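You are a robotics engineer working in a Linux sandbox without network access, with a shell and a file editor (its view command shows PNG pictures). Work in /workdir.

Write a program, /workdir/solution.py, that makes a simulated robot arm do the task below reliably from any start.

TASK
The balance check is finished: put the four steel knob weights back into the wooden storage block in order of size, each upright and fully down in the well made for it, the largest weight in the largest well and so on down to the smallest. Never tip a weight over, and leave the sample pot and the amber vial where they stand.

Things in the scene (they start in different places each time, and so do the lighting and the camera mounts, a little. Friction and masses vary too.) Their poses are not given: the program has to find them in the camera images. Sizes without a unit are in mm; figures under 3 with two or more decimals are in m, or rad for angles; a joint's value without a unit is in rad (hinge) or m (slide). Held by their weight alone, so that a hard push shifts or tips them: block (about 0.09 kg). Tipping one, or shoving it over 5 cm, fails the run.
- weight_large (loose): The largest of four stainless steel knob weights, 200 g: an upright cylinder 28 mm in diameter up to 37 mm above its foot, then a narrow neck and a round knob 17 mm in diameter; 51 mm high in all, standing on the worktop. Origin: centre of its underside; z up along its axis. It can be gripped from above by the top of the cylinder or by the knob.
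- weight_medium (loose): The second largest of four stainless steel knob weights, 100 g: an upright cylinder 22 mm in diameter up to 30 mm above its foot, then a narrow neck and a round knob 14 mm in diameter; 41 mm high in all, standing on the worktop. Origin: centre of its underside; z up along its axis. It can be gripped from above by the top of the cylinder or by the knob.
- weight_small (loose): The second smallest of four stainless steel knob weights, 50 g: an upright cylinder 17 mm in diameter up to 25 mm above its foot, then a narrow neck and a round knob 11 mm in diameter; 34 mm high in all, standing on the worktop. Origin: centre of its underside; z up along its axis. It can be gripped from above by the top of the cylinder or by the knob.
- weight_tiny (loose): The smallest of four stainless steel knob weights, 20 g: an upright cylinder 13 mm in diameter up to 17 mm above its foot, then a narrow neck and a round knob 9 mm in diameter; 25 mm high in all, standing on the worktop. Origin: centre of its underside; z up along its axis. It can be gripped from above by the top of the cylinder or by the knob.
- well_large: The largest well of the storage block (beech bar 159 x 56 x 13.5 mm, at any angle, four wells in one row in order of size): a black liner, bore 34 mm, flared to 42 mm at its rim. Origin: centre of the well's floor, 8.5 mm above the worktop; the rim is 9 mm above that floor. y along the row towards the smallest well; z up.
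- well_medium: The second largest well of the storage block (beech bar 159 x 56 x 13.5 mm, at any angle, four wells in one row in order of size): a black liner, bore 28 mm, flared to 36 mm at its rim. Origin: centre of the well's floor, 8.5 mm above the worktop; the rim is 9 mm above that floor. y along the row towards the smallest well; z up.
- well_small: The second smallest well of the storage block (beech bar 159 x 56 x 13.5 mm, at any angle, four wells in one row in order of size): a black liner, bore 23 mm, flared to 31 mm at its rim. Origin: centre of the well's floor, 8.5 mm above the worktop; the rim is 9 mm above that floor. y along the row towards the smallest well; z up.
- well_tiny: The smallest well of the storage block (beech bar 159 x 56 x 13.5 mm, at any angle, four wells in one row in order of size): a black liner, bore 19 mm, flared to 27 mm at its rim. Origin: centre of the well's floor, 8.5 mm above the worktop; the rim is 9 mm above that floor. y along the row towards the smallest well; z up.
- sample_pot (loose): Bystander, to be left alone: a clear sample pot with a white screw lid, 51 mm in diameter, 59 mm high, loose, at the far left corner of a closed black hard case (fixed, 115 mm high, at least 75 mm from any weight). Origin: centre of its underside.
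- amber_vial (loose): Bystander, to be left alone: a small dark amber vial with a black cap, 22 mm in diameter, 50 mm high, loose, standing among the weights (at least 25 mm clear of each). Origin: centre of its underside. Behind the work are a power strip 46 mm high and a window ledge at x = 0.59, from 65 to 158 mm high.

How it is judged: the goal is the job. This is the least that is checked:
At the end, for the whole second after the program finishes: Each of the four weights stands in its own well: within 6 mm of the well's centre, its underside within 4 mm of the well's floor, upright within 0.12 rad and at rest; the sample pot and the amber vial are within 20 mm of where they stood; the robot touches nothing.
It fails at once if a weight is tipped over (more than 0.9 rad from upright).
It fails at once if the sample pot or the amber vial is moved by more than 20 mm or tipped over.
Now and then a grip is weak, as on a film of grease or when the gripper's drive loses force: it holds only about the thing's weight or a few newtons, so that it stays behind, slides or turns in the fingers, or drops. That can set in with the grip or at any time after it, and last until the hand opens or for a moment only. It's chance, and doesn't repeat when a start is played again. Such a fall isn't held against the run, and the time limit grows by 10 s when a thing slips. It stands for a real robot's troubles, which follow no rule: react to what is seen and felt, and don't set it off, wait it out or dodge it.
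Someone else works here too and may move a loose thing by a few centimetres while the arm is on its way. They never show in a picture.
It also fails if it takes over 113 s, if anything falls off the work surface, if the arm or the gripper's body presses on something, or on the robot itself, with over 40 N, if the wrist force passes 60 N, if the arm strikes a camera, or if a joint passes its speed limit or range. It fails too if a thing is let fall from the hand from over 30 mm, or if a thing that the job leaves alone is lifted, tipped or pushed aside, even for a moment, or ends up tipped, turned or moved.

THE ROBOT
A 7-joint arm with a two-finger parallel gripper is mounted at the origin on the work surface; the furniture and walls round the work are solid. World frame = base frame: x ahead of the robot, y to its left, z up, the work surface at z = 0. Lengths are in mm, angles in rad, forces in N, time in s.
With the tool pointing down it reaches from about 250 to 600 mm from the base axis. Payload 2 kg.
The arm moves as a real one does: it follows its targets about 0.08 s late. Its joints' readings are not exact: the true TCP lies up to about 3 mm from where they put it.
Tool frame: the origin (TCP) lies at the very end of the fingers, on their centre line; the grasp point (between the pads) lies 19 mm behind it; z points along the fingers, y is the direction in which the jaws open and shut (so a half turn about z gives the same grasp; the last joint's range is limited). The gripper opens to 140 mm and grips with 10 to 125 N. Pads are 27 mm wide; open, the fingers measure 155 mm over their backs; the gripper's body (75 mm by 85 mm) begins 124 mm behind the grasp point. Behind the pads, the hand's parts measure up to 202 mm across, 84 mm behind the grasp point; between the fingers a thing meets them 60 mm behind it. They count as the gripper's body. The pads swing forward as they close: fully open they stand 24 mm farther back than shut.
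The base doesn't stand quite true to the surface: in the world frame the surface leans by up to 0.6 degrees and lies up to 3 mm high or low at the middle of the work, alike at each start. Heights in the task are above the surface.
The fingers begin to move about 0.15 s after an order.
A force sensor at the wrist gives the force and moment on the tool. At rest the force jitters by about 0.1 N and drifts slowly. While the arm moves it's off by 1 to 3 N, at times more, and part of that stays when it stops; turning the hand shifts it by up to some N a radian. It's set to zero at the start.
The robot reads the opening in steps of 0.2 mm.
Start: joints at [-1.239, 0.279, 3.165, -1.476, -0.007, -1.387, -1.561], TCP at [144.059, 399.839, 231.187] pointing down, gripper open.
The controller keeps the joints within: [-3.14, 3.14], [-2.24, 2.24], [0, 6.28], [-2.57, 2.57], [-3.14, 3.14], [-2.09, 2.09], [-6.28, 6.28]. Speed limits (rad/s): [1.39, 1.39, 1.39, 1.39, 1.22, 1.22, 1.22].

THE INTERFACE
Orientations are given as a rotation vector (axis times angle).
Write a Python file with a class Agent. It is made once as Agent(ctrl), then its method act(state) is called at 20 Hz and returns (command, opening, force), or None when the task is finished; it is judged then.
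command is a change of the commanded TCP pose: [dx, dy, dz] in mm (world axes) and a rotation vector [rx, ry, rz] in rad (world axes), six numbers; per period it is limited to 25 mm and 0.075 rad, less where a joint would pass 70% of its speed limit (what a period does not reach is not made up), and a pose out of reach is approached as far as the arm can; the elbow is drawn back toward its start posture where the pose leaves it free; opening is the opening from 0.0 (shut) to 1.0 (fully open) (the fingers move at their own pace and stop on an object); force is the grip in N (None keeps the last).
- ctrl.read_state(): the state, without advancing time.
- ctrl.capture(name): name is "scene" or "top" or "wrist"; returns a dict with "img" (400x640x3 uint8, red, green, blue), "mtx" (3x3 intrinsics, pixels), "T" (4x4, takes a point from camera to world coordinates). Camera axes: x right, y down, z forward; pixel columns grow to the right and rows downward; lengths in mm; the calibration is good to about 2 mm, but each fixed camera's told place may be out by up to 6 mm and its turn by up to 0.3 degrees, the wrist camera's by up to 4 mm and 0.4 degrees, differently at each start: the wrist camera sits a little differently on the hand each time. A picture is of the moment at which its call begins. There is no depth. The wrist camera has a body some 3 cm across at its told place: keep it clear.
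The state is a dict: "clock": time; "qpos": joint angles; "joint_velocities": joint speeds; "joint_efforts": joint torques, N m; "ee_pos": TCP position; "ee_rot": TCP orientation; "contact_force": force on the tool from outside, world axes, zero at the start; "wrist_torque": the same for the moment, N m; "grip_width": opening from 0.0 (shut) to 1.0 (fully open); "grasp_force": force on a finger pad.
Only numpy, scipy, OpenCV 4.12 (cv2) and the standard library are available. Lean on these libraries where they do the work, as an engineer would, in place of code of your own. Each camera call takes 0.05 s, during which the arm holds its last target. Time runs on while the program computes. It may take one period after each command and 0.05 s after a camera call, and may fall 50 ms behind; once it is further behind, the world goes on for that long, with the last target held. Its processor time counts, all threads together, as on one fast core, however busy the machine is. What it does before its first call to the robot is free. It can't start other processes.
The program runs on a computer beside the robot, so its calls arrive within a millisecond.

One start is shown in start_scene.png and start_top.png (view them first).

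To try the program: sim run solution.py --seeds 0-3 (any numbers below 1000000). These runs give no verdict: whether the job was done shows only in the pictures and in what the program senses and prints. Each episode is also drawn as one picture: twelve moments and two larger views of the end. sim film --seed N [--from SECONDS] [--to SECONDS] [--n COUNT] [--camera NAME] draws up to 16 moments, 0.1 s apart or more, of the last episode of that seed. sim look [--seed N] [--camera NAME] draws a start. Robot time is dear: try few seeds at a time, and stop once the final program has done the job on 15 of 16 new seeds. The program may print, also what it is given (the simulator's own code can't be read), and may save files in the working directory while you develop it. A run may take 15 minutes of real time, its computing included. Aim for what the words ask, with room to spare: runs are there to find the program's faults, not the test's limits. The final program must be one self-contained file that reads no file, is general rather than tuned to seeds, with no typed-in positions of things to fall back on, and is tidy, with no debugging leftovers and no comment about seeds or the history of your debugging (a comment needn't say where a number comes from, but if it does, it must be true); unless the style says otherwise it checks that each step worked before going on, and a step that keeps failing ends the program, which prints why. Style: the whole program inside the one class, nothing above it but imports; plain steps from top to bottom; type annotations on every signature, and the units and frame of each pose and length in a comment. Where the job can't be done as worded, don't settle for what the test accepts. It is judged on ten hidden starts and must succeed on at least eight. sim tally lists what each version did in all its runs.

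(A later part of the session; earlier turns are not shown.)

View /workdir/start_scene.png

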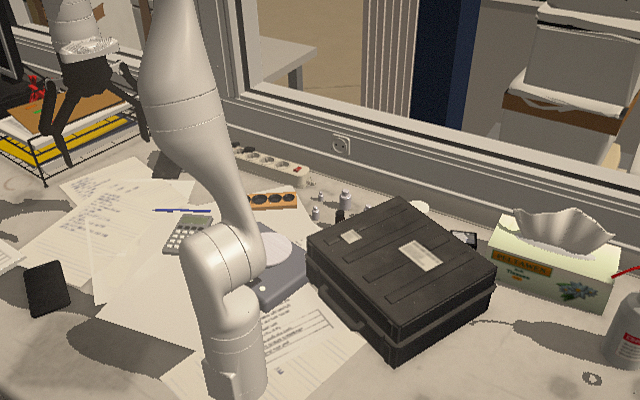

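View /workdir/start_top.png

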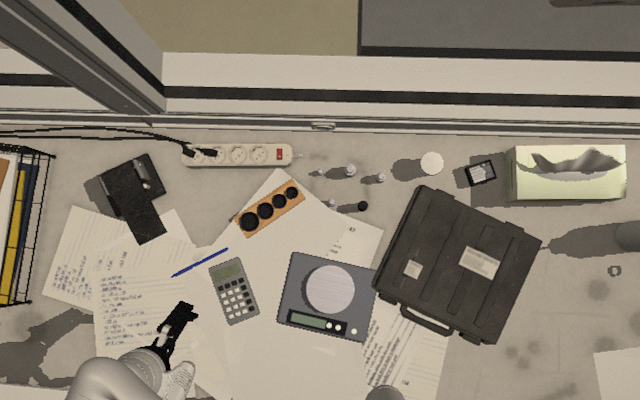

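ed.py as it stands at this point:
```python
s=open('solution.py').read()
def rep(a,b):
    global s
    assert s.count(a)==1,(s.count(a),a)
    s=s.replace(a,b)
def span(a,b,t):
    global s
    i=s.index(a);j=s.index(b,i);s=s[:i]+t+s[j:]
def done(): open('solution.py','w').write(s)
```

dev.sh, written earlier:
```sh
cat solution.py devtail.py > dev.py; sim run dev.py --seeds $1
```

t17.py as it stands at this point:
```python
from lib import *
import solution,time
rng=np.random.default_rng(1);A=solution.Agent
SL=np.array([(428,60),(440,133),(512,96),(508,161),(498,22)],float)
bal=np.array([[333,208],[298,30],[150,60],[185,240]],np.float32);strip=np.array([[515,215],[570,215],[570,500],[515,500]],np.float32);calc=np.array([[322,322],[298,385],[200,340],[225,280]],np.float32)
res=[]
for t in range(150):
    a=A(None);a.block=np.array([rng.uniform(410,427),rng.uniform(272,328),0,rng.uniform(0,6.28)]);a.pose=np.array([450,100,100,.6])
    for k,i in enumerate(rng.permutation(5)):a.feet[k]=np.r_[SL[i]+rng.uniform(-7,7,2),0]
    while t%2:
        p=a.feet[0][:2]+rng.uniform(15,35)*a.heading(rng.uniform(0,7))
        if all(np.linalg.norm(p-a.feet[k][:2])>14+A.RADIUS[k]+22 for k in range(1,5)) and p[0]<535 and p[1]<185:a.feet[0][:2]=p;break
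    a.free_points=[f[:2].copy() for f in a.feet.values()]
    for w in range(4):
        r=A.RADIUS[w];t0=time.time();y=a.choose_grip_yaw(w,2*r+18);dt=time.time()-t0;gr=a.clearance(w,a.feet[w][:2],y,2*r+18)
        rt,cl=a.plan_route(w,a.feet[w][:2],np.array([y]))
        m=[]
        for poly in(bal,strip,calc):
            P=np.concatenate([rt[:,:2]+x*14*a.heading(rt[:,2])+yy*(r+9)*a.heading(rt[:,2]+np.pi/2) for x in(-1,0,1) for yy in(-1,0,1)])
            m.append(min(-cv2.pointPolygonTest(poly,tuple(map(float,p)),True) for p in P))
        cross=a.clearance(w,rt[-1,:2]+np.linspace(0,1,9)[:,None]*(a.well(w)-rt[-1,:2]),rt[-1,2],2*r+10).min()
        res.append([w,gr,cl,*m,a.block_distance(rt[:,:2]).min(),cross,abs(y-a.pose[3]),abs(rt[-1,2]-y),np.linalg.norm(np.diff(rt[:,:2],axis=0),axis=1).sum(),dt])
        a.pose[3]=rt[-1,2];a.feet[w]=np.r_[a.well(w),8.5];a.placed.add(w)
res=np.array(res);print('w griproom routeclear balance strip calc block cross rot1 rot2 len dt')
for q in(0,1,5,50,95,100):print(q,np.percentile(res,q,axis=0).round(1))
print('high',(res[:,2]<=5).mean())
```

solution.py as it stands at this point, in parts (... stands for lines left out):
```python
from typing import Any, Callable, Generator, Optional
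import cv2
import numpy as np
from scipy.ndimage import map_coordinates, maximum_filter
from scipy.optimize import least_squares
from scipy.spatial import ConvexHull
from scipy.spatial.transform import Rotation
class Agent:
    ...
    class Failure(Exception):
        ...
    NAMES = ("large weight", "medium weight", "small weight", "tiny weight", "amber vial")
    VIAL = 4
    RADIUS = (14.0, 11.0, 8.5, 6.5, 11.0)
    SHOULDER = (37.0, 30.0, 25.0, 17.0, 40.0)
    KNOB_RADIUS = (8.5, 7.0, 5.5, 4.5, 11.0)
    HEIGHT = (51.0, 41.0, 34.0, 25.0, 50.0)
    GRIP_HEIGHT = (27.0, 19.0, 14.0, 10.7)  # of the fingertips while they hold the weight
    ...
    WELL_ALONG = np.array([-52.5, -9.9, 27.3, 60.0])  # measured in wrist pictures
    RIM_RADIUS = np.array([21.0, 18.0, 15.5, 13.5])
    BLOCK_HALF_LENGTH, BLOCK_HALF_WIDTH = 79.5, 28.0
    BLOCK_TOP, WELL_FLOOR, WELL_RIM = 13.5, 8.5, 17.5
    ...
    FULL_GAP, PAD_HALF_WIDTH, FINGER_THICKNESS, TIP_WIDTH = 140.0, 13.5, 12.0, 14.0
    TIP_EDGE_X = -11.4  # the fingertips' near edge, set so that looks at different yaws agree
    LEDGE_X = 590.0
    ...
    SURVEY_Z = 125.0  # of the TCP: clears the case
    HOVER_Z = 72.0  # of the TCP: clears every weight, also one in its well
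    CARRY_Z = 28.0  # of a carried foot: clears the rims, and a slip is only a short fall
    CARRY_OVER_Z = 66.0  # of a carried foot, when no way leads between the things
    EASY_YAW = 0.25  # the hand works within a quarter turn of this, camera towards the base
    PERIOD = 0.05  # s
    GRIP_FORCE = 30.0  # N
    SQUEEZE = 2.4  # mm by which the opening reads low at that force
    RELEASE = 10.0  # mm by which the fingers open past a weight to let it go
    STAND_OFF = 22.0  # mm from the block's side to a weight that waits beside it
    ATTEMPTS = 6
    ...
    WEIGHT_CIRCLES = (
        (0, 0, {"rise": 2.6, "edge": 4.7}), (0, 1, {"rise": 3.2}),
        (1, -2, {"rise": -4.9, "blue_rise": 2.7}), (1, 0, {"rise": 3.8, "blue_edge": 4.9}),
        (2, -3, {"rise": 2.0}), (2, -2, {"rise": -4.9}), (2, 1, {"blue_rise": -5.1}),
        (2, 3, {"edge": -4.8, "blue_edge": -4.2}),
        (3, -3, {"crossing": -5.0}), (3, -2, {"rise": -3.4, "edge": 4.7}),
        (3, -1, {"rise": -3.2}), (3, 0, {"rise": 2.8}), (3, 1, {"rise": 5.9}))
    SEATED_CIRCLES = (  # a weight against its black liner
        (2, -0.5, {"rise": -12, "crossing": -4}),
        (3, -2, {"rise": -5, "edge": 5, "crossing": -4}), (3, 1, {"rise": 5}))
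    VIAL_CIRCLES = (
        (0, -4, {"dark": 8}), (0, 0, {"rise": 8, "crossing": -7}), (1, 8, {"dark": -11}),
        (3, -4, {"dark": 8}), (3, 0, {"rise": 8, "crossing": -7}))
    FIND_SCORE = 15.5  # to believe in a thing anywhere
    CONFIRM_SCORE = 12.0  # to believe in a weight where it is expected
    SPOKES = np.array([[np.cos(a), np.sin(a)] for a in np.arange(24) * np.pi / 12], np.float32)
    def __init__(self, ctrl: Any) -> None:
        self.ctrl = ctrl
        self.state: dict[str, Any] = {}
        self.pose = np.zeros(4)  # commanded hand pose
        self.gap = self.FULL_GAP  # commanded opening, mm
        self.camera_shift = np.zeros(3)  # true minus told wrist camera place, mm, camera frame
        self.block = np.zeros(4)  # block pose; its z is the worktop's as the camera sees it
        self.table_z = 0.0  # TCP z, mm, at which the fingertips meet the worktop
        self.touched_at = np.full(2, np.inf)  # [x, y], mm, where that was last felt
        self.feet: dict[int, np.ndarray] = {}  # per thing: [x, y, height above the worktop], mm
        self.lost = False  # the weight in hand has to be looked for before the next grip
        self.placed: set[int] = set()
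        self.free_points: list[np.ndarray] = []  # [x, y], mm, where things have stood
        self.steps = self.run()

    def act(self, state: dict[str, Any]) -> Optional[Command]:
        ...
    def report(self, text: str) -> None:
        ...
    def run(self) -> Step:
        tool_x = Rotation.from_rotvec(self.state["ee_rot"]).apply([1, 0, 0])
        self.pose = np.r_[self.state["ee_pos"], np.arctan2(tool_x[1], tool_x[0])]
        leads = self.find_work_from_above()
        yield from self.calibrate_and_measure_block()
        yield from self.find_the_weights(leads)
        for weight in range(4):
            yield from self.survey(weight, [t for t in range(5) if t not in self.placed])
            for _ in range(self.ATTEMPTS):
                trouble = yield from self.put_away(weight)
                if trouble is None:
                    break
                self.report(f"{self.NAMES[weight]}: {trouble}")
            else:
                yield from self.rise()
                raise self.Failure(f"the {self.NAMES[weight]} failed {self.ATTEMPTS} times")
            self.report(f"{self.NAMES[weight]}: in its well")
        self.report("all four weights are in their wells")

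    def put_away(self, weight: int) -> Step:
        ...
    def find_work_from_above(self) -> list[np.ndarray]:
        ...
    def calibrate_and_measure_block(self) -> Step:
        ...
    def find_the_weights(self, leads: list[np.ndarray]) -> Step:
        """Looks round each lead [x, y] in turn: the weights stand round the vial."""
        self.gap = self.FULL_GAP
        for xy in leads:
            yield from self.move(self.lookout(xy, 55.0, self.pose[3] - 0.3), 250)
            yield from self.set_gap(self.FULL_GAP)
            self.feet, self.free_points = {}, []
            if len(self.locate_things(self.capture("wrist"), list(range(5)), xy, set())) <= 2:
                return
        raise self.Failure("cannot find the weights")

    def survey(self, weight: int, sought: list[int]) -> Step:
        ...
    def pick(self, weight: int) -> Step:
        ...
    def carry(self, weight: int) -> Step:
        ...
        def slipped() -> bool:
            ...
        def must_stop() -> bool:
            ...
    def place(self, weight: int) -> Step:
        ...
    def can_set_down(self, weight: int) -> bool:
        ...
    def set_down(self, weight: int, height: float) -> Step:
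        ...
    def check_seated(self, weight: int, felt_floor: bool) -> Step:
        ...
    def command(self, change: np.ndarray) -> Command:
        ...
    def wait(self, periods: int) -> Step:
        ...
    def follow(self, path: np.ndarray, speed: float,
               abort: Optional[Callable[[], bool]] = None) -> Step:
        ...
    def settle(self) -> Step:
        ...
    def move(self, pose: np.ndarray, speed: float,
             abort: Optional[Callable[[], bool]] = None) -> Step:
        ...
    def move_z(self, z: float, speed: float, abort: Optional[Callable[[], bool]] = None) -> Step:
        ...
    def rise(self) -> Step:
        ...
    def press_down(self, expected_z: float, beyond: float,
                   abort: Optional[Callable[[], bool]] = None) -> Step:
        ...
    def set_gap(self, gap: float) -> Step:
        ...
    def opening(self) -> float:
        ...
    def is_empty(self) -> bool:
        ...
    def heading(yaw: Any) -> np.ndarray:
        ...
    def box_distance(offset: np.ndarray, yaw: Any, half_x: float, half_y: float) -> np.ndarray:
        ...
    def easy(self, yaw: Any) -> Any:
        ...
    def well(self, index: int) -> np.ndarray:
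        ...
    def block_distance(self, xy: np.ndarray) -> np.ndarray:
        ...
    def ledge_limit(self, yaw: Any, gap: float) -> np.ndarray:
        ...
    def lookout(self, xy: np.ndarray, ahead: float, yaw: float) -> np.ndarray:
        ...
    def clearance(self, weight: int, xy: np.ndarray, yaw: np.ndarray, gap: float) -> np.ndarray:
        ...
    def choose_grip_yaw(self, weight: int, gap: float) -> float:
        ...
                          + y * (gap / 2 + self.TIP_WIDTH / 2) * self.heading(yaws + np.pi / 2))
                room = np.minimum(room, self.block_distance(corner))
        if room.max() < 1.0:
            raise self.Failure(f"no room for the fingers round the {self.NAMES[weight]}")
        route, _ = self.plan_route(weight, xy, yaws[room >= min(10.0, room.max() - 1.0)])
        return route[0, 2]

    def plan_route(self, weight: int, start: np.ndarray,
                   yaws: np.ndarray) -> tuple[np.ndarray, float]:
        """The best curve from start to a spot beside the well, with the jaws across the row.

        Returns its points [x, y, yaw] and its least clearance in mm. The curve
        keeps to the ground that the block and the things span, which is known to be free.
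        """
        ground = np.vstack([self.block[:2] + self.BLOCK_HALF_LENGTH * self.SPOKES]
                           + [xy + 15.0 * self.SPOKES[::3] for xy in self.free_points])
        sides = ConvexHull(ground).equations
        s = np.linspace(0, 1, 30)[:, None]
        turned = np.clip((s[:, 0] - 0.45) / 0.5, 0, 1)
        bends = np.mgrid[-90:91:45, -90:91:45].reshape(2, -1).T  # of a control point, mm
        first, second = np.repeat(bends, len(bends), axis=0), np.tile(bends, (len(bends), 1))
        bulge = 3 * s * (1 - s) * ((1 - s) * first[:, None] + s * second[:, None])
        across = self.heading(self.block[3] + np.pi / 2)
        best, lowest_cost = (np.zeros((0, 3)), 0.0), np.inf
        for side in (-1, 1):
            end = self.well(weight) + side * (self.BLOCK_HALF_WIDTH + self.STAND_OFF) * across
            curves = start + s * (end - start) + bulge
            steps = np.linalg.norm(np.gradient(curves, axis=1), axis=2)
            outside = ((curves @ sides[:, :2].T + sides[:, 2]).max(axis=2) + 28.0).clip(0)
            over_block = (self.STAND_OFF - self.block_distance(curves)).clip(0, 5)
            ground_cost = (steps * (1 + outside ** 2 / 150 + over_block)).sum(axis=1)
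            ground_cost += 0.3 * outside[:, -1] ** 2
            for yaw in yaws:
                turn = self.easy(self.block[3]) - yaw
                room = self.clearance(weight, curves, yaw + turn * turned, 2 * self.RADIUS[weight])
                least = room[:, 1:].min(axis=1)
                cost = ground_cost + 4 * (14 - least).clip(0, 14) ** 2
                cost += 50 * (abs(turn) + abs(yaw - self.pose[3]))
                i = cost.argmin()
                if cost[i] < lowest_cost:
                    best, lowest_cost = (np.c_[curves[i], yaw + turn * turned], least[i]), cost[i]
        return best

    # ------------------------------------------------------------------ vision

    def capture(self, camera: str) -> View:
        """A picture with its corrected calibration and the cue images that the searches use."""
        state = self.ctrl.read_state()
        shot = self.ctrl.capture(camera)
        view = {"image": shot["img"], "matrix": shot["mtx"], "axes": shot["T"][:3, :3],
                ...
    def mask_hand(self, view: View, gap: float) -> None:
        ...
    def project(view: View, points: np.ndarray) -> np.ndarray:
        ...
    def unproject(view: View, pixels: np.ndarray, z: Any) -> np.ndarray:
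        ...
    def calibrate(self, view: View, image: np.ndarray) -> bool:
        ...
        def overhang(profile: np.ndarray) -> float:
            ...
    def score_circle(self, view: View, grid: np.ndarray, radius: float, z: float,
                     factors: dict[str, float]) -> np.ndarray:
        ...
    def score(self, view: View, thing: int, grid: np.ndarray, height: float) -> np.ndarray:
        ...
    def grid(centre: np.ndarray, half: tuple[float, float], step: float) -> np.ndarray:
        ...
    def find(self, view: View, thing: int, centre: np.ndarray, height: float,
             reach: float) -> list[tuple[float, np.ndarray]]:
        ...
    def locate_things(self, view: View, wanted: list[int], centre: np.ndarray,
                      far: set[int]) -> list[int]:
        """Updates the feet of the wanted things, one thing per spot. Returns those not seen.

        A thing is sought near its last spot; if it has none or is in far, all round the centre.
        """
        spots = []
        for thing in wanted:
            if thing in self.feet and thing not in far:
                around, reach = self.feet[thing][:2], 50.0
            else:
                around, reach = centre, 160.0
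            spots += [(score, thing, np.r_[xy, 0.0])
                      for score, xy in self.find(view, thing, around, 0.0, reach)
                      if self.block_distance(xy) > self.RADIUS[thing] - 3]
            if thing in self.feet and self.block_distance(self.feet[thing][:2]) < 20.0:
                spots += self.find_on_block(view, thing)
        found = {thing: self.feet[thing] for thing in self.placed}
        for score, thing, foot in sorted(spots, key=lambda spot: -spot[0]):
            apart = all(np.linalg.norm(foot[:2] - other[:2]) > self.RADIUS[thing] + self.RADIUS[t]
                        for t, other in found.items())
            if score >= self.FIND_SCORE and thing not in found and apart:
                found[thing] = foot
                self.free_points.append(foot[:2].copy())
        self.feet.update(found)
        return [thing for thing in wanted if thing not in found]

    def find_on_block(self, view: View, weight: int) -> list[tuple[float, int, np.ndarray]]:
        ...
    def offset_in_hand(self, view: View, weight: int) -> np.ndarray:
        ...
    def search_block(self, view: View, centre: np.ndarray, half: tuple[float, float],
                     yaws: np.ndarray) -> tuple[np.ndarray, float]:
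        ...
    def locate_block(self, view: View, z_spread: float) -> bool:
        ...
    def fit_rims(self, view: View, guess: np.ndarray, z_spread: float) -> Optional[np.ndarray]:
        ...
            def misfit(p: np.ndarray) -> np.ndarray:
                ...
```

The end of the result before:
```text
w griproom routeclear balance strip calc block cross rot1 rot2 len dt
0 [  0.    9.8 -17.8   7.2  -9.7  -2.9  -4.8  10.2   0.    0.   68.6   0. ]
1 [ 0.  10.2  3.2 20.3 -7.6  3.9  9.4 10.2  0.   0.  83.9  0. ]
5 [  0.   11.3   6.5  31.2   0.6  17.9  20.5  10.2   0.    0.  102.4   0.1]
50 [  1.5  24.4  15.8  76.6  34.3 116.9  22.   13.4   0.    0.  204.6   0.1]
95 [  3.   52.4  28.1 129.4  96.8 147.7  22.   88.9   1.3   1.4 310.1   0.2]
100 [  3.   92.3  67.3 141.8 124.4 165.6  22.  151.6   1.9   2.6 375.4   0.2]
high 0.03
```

```bash
cd /workdir; python3 - <<'E'
s=open('t17.py').read()
s=s.replace("res=[]\n","res=[];ims=[]\n").replace("        a.pose[3]=rt","""        if (min(m[:2])<8 or cl<3 or res[-1][6]<10) and len(ims)<24:
            I=np.full((300,450,3),255,np.uint8);px=lambda p:(np.array(p)[...,::-1]*[1,-1]+[20,590]).astype(np.int32)
            for poly in(bal,strip,calc):cv2.polylines(I,[px(poly)],1,(0,0,0))
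            cv2.polylines(I,[px([a.block[:2]+x*79.5*a.heading(a.block[3])+yy*28*a.heading(a.block[3]+np.pi/2) for x,yy in((1,1),(1,-1),(-1,-1),(-1,1))])],1,(0,150,255))
            for k,f in a.feet.items():cv2.circle(I,tuple(map(int,px(f[:2]))),int(A.RADIUS[k]),(90,90,90),-1)
            cv2.circle(I,tuple(map(int,px(a.well(w)))),4,(0,0,255),-1)
            for q in rt[::3]:cv2.polylines(I,[px([q[:2]+x*14*a.heading(q[2])+yy*(r+9)*a.heading(q[2]+np.pi/2) for x,yy in((1,1),(1,-1),(-1,-1),(-1,1))])],1,(255,0,0))
            cv2.putText(I,'%d cl %.0f strip %.0f'%(w,cl,m[1]),(5,15),0,.5,(0,0,0));ims.append(I)
        a.pose[3]=rt""")
s+="\nprint(len(ims));ims+=[ims[0]*0]*24;cv2.imwrite('m.png',np.vstack([np.hstack(ims[i:i+4]) for i in range(0,20,4)]))\n"
open('t17.py','w').write(s)
E
python3 t17.py >/dev/null
```

View /workdir/m.png

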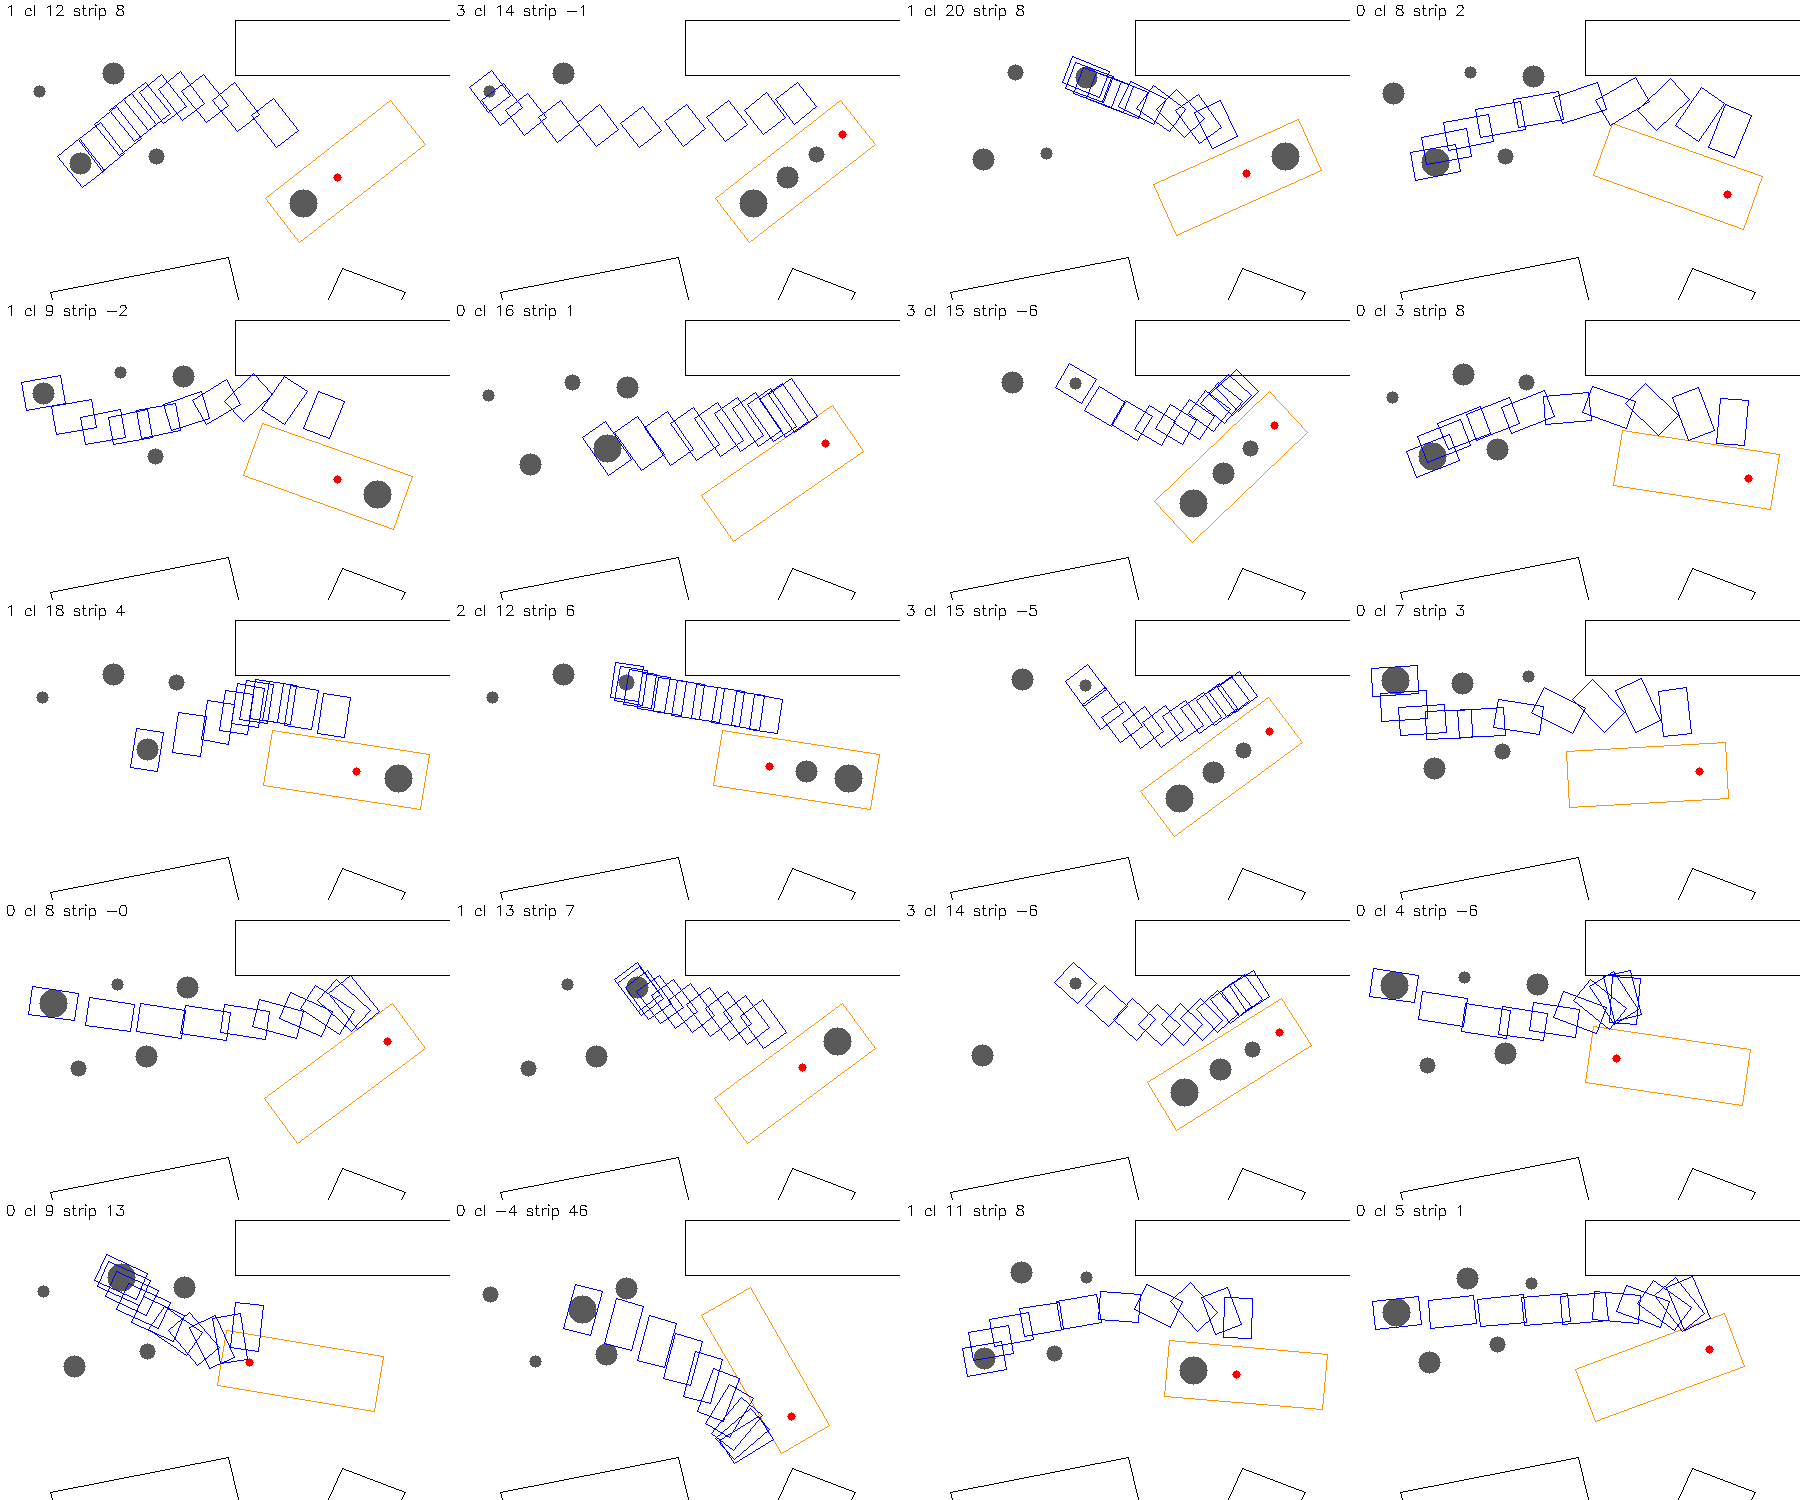

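```bash
cd /workdir; python3 - <<'E'
from ed import *
span("    def plan_route(","    # ------------------------------------------------------------------ vision",'''    def strip_clearance(self, weight: int, xy: np.ndarray, yaw: np.ndarray) -> np.ndarray:
        """Room, mm, between the fingers with their weight and where the power strip may lie.

        The strip lies behind the circle in which the block can turn, beyond the last weight.
        """
        cos, sin, half = np.abs(np.cos(yaw)), np.abs(np.sin(yaw)), self.RADIUS[weight] + 8.0
        behind = self.block[0] + self.BLOCK_HALF_LENGTH + 6.0
        along = np.sign(self.block[1] - self.first_spots[:, 1].mean())
        beyond = (along * self.first_spots[:, 1]).max() + 40.0
        return np.maximum(behind - xy[..., 0] - self.PAD_HALF_WIDTH * cos - half * sin,
                          beyond - along * xy[..., 1] - self.PAD_HALF_WIDTH * sin - half * cos)

    def plan_route(self, weight: int, start: np.ndarray,
                   yaws: np.ndarray) -> tuple[np.ndarray, float]:
        """The best curve from start to a spot beside the well, with the jaws across the row.

        It begins at one of the yaws and keeps to the ground that the block and the things
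        span, which is free of clutter. Returns its points [x, y, yaw] and its least room, mm.
        """
        ground = np.vstack([self.block[:2] + self.BLOCK_HALF_LENGTH * self.SPOKES]
                           + [xy + 25.0 * self.SPOKES[::3] for xy in self.first_spots])
        sides = ConvexHull(ground).equations
        s = np.linspace(0, 1, 36)[:, None]
        turned = np.clip((s[:, 0] - 0.5) / 0.45, 0, 1)
        bends = self.grid(np.zeros(2), (120.0, 80.0), 40.0).reshape(-1, 2)  # of a control point
        first, second = np.repeat(bends, len(bends), axis=0), np.tile(bends, (len(bends), 1))
        bulge = 3 * s * (1 - s) * ((1 - s) * first[:, None] + s * second[:, None])
        aside = (self.BLOCK_HALF_WIDTH + self.STAND_OFF) * self.heading(self.block[3] + np.pi / 2)
        best, lowest_cost = (np.zeros((0, 3)), 0.0), np.inf
        for end in (self.well(weight) - aside, self.well(weight) + aside):
            curves = start + s * (end - start) + bulge
            steps = np.linalg.norm(np.gradient(curves, axis=1), axis=2)
            outside = ((curves @ sides[:, :2].T + sides[:, 2]).max(axis=2) + 25.0).clip(0)
            over_block = (self.STAND_OFF - self.block_distance(curves)).clip(0, 20) / 5
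            ground_cost = (steps * (1 + outside ** 2 / 60 + over_block)).sum(axis=1)
            for yaw in yaws:
                turn = self.easy(self.block[3]) - yaw
                headings = yaw + turn * turned
                room = np.minimum(self.clearance(weight, curves, headings, 2 * self.RADIUS[weight]),
                                  self.strip_clearance(weight, curves, headings) + 6.0)
                least = room[:, 1:].min(axis=1)
                cost = ground_cost + 4 * (14 - least).clip(0, 14) ** 2 + 1e3 * (6 - room[:, -1]).clip(0)
                cost += 50 * (abs(turn) + abs(yaw - self.pose[3]))
                i = cost.argmin()
                if cost[i] < lowest_cost:
                    best, lowest_cost = (np.c_[curves[i], headings], least[i]), cost[i]
        return best

''')
rep("        self.free_points: list[np.ndarray] = []  # [x, y], mm, where things have stood\n","        self.first_spots = np.zeros((0, 2))  # [x, y], mm, where the things stood at first\n")
rep("self.feet, self.free_points = {}, []","self.feet = {}")
rep("                self.free_points.append(foot[:2].copy())\n","")
rep('''        yield from self.find_the_weights(leads)
        for weight in range(4):
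            yield from self.survey(weight, [t for t in range(5) if t not in self.placed])
''','''        yield from self.find_the_weights(leads)
        for weight in range(4):
            yield from self.survey(weight, [t for t in range(5) if t not in self.placed])
            if weight == 0:
                self.first_spots = np.array([foot[:2] for foot in self.feet.values()])
''')
done()
E
sed -i 's/a.free_points=\[f\[:2\].copy() for f in a.feet.values()\]/a.first_spots=np.array([f[:2] for f in a.feet.values()])/; s/range(150)/range(250)/; s/min(m\[:2\])<8 or cl<3 or res\[-1\]\[6\]<10/min(m[:2])<10 or cl<0 or m[2]<0 or res[-1][6]<-15/' t17.py; python3 t17.py
```

View /workdir/m.png

```text
w griproom routeclear balance strip calc block cross rot1 rot2 len dt
0 [  0.    5.2 -11.5   7.2   4.   -3.1 -27.9  10.2   0.    0.   67.3   0.1]
1 [  0.   10.1   4.2  20.6   9.4   2.9 -27.1  10.2   0.    0.   84.8   0.1]
5 [  0.   11.1   7.4  28.8  13.8  16.7 -19.3  10.2   0.    0.  106.9   0.1]
50 [  1.5  25.2  14.   69.9  38.3 104.   22.   13.4   0.1   0.  207.4   0.3]
95 [  3.   52.9  27.8 121.1 100.6 142.5  22.   90.2   1.3   1.3 340.3   0.4]
100 [  3.   93.6  67.4 138.9 118.6 167.6  22.  151.6   1.9   2.1 416.6   0.6]
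high 0.014
24
```

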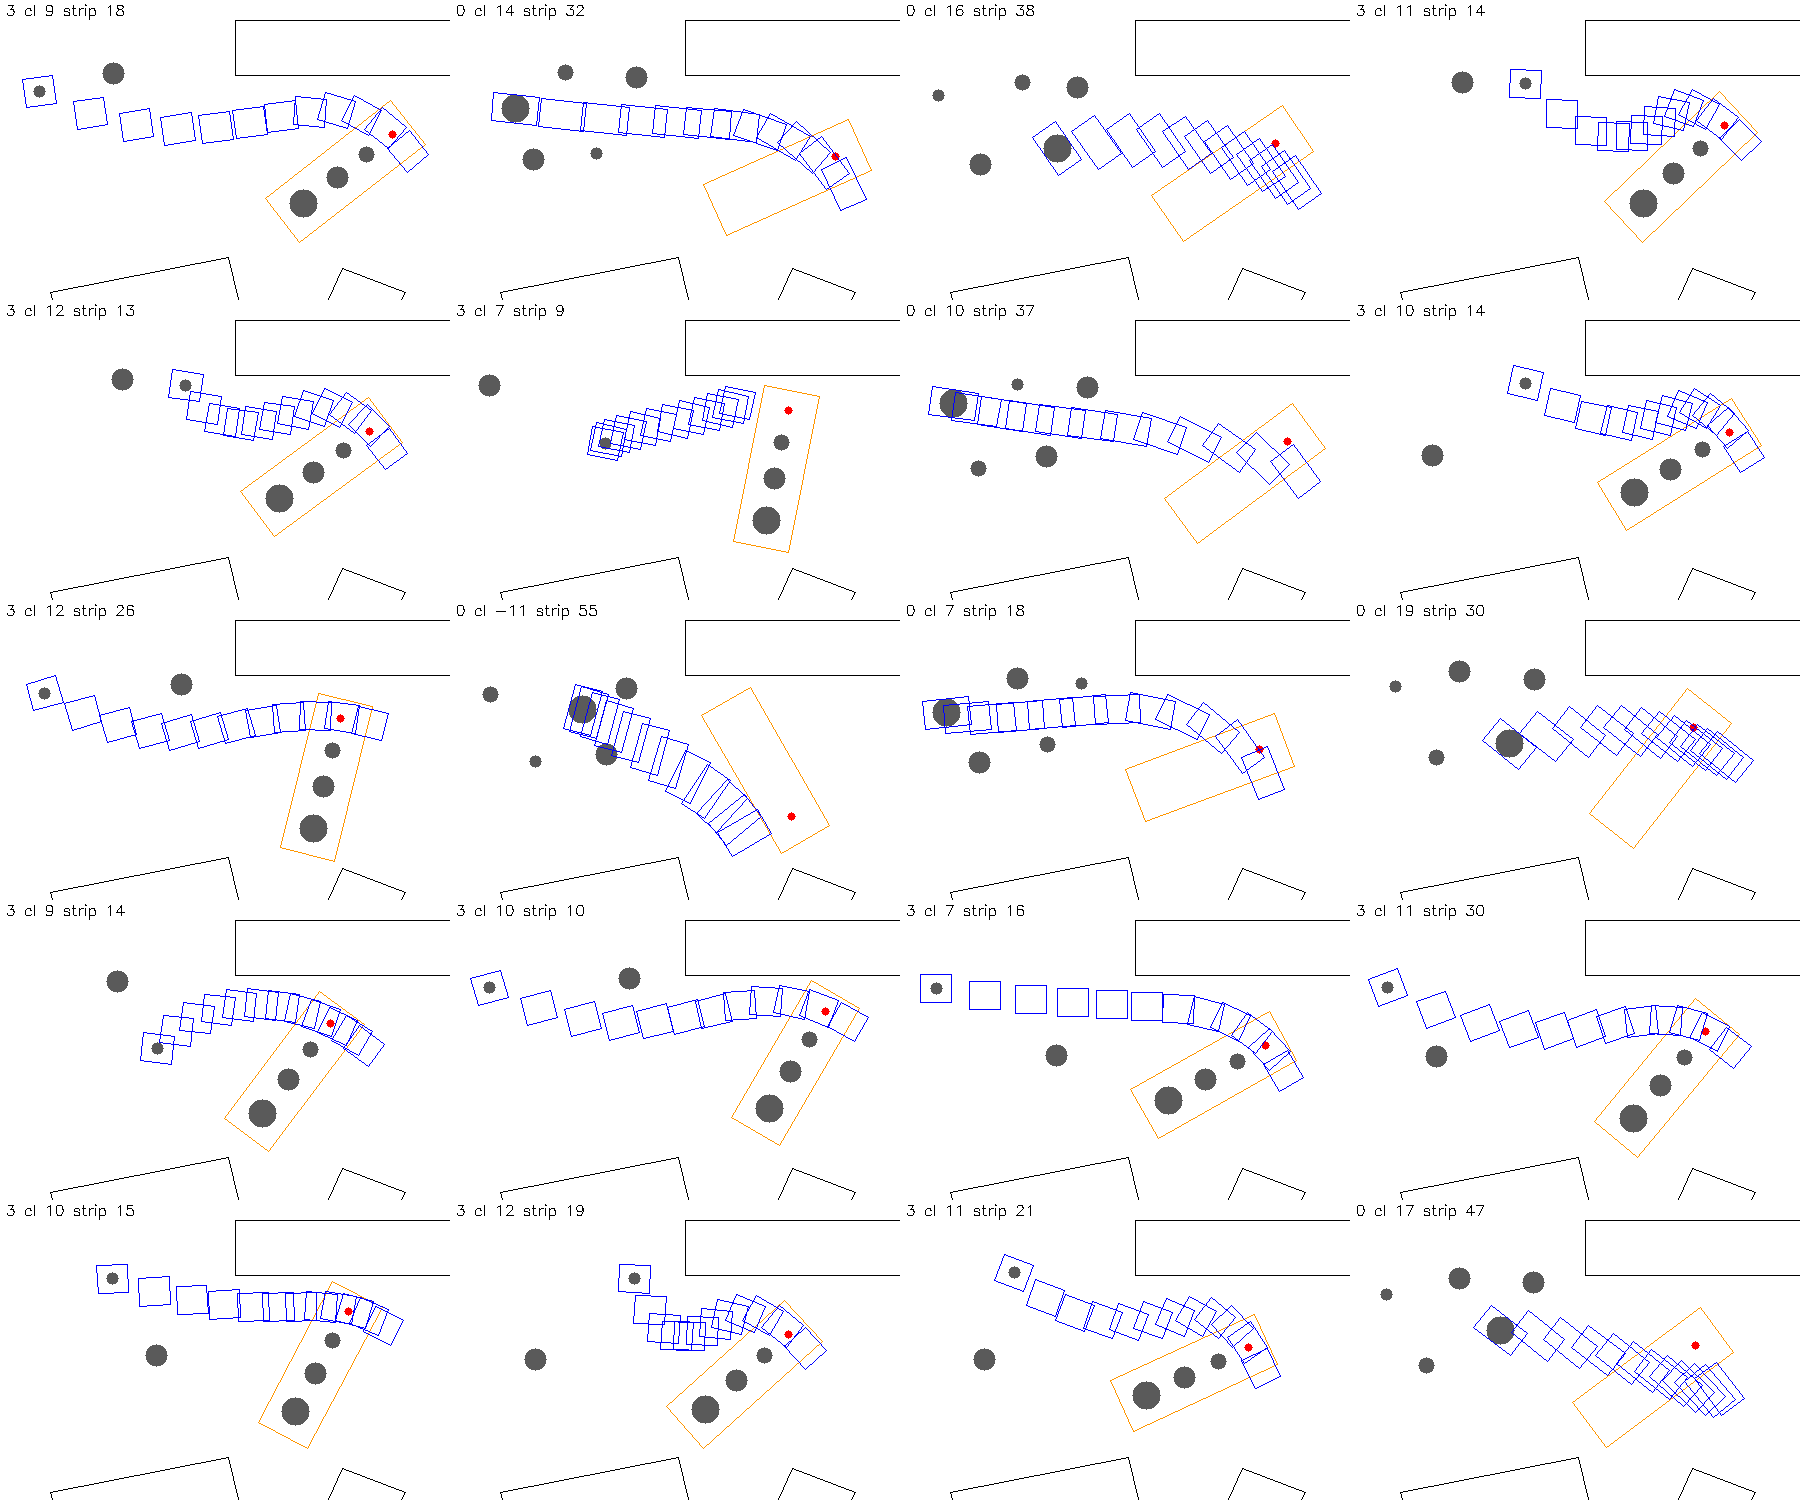

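```bash
cd /workdir; mkdir -p old2; mv data/r_* old2/; sh dev.sh 11-18; cat > summ.py <<'E'
import glob,re,numpy as np
T={}
for f in sorted(glob.glob('data/r_*.txt')):
    for l in open(f):
        m=re.search(r'find (\w+) (\d) img \d+ score (\S+) d \[\s*(\S+)\s+(\S+?)\s*\]',l)
        if m:T.setdefault((m[1],m[2]),[]).append((float(m[3]),np.hypot(float(m[4]),float(m[5]))))
        if 'False' in l or re.search(r'missing \[\d',l):print(f[7:11],l.rstrip())
        m=re.search(r'route clear (\S+)',l)
        if m:T.setdefault(('route',''),[]).append((float(m[1]),0))
for k,v in sorted(T.items()):v=np.array(v);print(k,len(v),'score min %.1f med %.1f  offset med %.1f max %.1f'%(v[:,0].min(),np.median(v[:,0]),np.median(v[:,1]),v[:,1].max()))
E
python3 summ.py
```

```text
seed 11: ran (70.32 s, 1.47 s of it while the program computed)
  peaks (forces smoothed over 0.04 s; joint_speed as a share of its limit): {'wrist_N': 6.48, 'joint_speed': 0.51}
  printed:
    key 7970
     22.9 s  large weight: in its well
     32.4 s  medium weight: it slipped in the fingers
     41.0 s  medium weight: in its well
     54.4 s  small weight: in its well
     69.0 s  tiny weight: in its well
     69.0 s  all four weights are in their wells
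seed 12: ran (73.63 s, 1.48 s of it while the program computed)
  peaks (forces smoothed over 0.04 s; joint_speed as a share of its limit): {'wrist_N': 5.21, 'joint_speed': 0.62}
  printed:
    key 1624
     20.6 s  large weight: in its well
     35.8 s  medium weight: in its well
     42.7 s  small weight: it slipped in the fingers
     53.0 s  small weight: in its well
     72.3 s  tiny weight: in its well
     72.3 s  all four weights are in their wells
seed 13: ran (96.57 s, 4.33 s of it while the program computed)
  peaks (forces smoothed over 0.04 s; joint_speed as a share of its limit): {'wrist_N': 6.52, 'joint_speed': 0.53}; upsets: ['weight_large was moved 32 mm at 4.3 s']
  printed:
    key 0806
     25.4 s  large weight: in its well
     40.5 s  medium weight: in its well
     50.4 s  small weight: it is no longer where it was seen
     59.3 s  small weight: it is no longer where it was seen
     68.3 s  small weight: it is no longer where it was seen
     77.2 s  small weight: it is no longer where it was seen
     86.3 s  small weight: it is no longer where it was seen
     95.2 s  small weight: it is no longer where it was seen
     95.2 s  giving up: the small weight failed 6 times
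seed 14: ran (76.6 s, 1.65 s of it while the program computed)
  peaks (forces smoothed over 0.04 s; joint_speed as a share of its limit): {'wrist_N': 6.54, 'joint_speed': 0.53}
  printed:
    key 6798
     26.3 s  large weight: in its well
     39.3 s  medium weight: in its well
     53.3 s  small weight: in its well
     62.9 s  tiny weight: it slipped in the fingers
     75.2 s  tiny weight: in its well
     75.2 s  all four weights are in their wells
seed 15: ran (69.65 s, 1.0 s of it while the program computed)
  peaks (forces smoothed over 0.04 s; joint_speed as a share of its limit): {'wrist_N': 6.88, 'joint_speed': 0.51}
  printed:
    key 0561
     22.4 s  large weight: in its well
     29.1 s  medium weight: it slipped in the fingers
     40.1 s  medium weight: in its well
     53.8 s  small weight: in its well
     68.3 s  tiny weight: in its well
     68.3 s  all four weights are in their wells
seed 16: ran (79.61 s, 1.26 s of it while the program computed)
  peaks (forces smoothed over 0.04 s; joint_speed as a share of its limit): {'wrist_N': 7.13, 'joint_speed': 0.53}; upsets: ['weight_large was moved 20 mm at 4.0 s']
  printed:
    key 4489
     24.9 s  large weight: in its well
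     38.7 s  medium weight: in its well
     57.9 s  small weight: in its well
     70.2 s  tiny weight: it slipped in the fingers
     78.3 s  tiny weight: in its well
     78.3 s  all four weights are in their wells
seed 17: ran (81.5 s, 1.55 s of it while the program computed)
  peaks (forces smoothed over 0.04 s; joint_speed as a share of its limit): {'wrist_N': 7.46, 'joint_speed': 0.54}
  printed:
    key 7721
     25.1 s  large weight: in its well
     34.2 s  medium weight: it slipped in the fingers
     42.3 s  medium weight: it slipped in the fingers
     51.3 s  medium weight: in its well
     63.7 s  small weight: in its well
     80.1 s  tiny weight: in its well
     80.1 s  all four weights are in their wells
seed 18: ran (67.99 s, 1.29 s of it while the program computed)
  peaks (forces smoothed over 0.04 s; joint_speed as a share of its limit): {'wrist_N': 5.41, 'joint_speed': 0.54}; upsets: ['weight_large was moved 35 mm at 4.8 s']
  printed:
    key 1549
     24.8 s  large weight: in its well
     38.3 s  medium weight: in its well
     51.8 s  small weight: in its well
     66.6 s  tiny weight: in its well
     66.6 s  all four weights are in their wells
seed 11 drawn, picture: /workdir/pics/film_33_11.png
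seed 12 drawn, picture: /workdir/pics/film_33_12.png
seed 13 drawn, picture: /workdir/pics/film_33_13.png
seed 14 drawn, picture: /workdir/pics/film_33_14.png
seed 15 drawn, picture: /workdir/pics/film_33_15.png
seed 16 drawn, picture: /workdir/pics/film_33_16.png
seed 17 drawn, picture: /workdir/pics/film_33_17.png
seed 18 drawn, picture: /workdir/pics/film_33_18.png
8 run
0561    [28.9] press False z 18.3 expected 22.3 [0.1 0.  0.6] w 21.7 gf 2.8
0806    [7.6] things img 5 {2: '[423.5  67.5   0. ]', 4: '[511.8 154.8   0. ]', 3: '[514.8 101.5   0. ]', 0: '[485.    6.5   0. ]', 1: '[438.8 130.8   0. ]'} missing [1, 2]
0806    [9.4] things img 6 {2: '[424.5  67.    0. ]', 4: '[512.  154.8   0. ]', 3: '[514.8 101.5   0. ]', 0: '[485.6   6.6   0. ]', 1: '[438.8 130.8   0. ]'} missing [1, 3]
0806    [27.1] things img 12 {2: '[423.2  66.5   0. ]', 4: '[510.8 154.5   0. ]', 3: '[514.5 101.2   0. ]', 1: '[438.8 130.8   0. ]'} missing [1]
0806    [42.4] things img 19 {2: '[423.2  67.2   0. ]', 4: '[510.  154.8   0. ]', 3: '[514.5 101.2   0. ]'} missing [2]
0806    [44.1] things img 20 {2: '[423.2  67.2   0. ]', 4: '[511.8 155.2   0. ]', 3: '[514.8 101.5   0. ]'} missing [2]
0806    [45.8] things img 21 {2: '[423.2  67.2   0. ]', 4: '[511.8 155.2   0. ]', 3: '[514.8 101.5   0. ]'} missing [2, 3, 4]
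0806    [47.5] things img 22 {2: '[425.   66.5   0. ]', 4: '[512.5 154.8   0. ]', 3: '[514.8 101.5   0. ]'} missing [3]
0806    [51.9] things img 24 {2: '[425.   66.5   0. ]', 4: '[510.8 153.5   0. ]', 3: '[514.8 101.5   0. ]'} missing [2, 3]
0806    [53.1] things img 25 {2: '[425.   66.5   0. ]', 4: '[510.8 154.5   0. ]', 3: '[514.8 101.2   0. ]'} missing [2]
0806    [54.7] things img 26 {2: '[425.   66.5   0. ]', 4: '[510.8 154.5   0. ]', 3: '[514.8 101.2   0. ]'} missing [2, 3, 4]
0806    [56.5] things img 27 {2: '[424.8  66.2   0. ]', 4: '[512.8 154.8   0. ]', 3: '[514.8 101.2   0. ]'} missing [3]
0806    [60.8] things img 29 {2: '[424.8  66.2   0. ]', 4: '[510.5 153.5   0. ]', 3: '[513.8 100.8   0. ]'} missing [2]
0806    [62.1] things img 30 {2: '[424.8  66.2   0. ]', 4: '[512.  155.2   0. ]', 3: '[514.8 101.5   0. ]'} missing [2]
0806    [63.7] things img 31 {2: '[424.8  66.2   0. ]', 4: '[512.  155.2   0. ]', 3: '[514.8 101.5   0. ]'} missing [2, 3, 4]
0806    [65.5] things img 32 {2: '[424.8  66.2   0. ]', 4: '[512.8 155.5   0. ]', 3: '[514.8 101.5   0. ]'} missing [3]
0806    [69.9] things img 34 {2: '[424.8  66.2   0. ]', 4: '[511.  153.8   0. ]', 3: '[513.8 100.5   0. ]'} missing [2]
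0806    [71.1] things img 35 {2: '[424.8  66.2   0. ]', 4: '[511.  154.8   0. ]', 3: '[514.8 101.5   0. ]'} missing [2]
0806    [72.7] things img 36 {2: '[424.8  66.2   0. ]', 4: '[511.  154.8   0. ]', 3: '[514.8 101.5   0. ]'} missing [2, 3, 4]
0806    [74.4] things img 37 {2: '[424.8  66.2   0. ]', 4: '[513.2 154.8   0. ]', 3: '[514.8 101.5   0. ]'} missing [3]
0806    [78.7] things img 39 {2: '[424.8  66.2   0. ]', 4: '[511.  153.8   0. ]', 3: '[513.8 100.5   0. ]'} missing [2]
0806    [79.9] things img 40 {2: '[424.8  66.2   0. ]', 4: '[512.  155.2   0. ]', 3: '[514.8 101.5   0. ]'} missing [2]
0806    [81.6] things img 41 {2: '[424.8  66.2   0. ]', 4: '[512.  155.2   0. ]', 3: '[514.8 101.5   0. ]'} missing [2, 3, 4]
0806    [83.4] things img 42 {2: '[424.8  66.2   0. ]', 4: '[513.  155.2   0. ]', 3: '[514.8 101.5   0. ]'} missing [3]
0806    [87.8] things img 44 {2: '[424.8  66.2   0. ]', 4: '[510.8 154.    0. ]', 3: '[513.8 100.5   0. ]'} missing [2]
0806    [89.0] things img 45 {2: '[424.8  66.2   0. ]', 4: '[511.  154.5   0. ]', 3: '[514.8 101.5   0. ]'} missing [2]
0806    [90.5] things img 46 {2: '[424.8  66.2   0. ]', 4: '[511.  154.5   0. ]', 3: '[514.8 101.5   0. ]'} missing [2, 3, 4]
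0806    [92.3] things img 47 {2: '[424.8  66.2   0. ]', 4: '[512.8 155.2   0. ]', 3: '[514.8 101.5   0. ]'} missing [3]
1624    [6.4] things img 4 {4: '[501.8  30.2   0. ]', 1: '[438.8 127.2   0. ]', 3: '[508. 100.   0.]', 2: '[426.8  57.    0. ]'} missing [0]
1624    [22.5] things img 11 {4: '[502.   30.5   0. ]', 1: '[438.8 127.5   0. ]', 3: '[508.  100.5   0. ]', 2: '[426.8  57.2   0. ]'} missing [3]
1624    [24.4] things img 12 {4: '[502.   31.2   0. ]', 1: '[438.8 127.5   0. ]', 3: '[508.2 100.5   0. ]', 2: '[427.2  57.5   0. ]'} missing [1]
1624    [42.4] press False z 12.6 expected 16.8 [-0.8  0.3  1.7] w 16.0 gf 11.7
4489    [6.3] things img 4 {4: '[492.2  29.5   0. ]', 0: '[527.5  90.2   0. ]', 3: '[439.  131.8   0. ]'} missing [1, 2]
6798    [24.0] press False z 35.1 expected 38.7 [-1.4 -0.7  3.3] w 25.8 gf 27.2
6798    [62.6] press False z 10.9 expected 15.2 [ 0.1 -0.1  0.8] w 12.2 gf 7.1
7721    [33.9] press False z 17.4 expected 21.9 [ 0.2 -0.   0.7] w 21.5 gf 5.1
('check_seated', '0') 8 score min 18.8 med 21.7  offset med 0.5 max 1.5
('check_seated', '1') 8 score min 14.9 med 17.3  offset med 0.9 max 1.9
('check_seated', '2') 7 score min 13.3 med 15.7  offset med 0.3 max 1.1
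('check_seated', '3') 7 score min 14.9 med 15.5  offset med 0.7 max 1.5
('offset_in_hand', '0') 16 score min 12.8 med 17.5  offset med 0.8 max 1.2
('offset_in_hand', '1') 24 score min 7.9 med 16.1  offset med 1.0 max 1.4
('offset_in_hand', '2') 16 score min 11.2 med 15.8  offset med 0.7 max 1.4
('offset_in_hand', '3') 18 score min 7.2 med 12.1  offset med 0.8 max 1.0
('pick', '0') 16 score min 17.9 med 21.7  offset med 0.6 max 2.1
('pick', '1') 20 score min 13.2 med 22.9  offset med 0.5 max 1.4
('pick', '2') 21 score min 7.8 med 21.9  offset med 0.8 max 2.6
('pick', '3') 16 score min 14.8 med 22.4  offset med 0.5 max 3.2
('route', '') 73 score min 4.4 med 14.4  offset med 0.0 max 0.0
```

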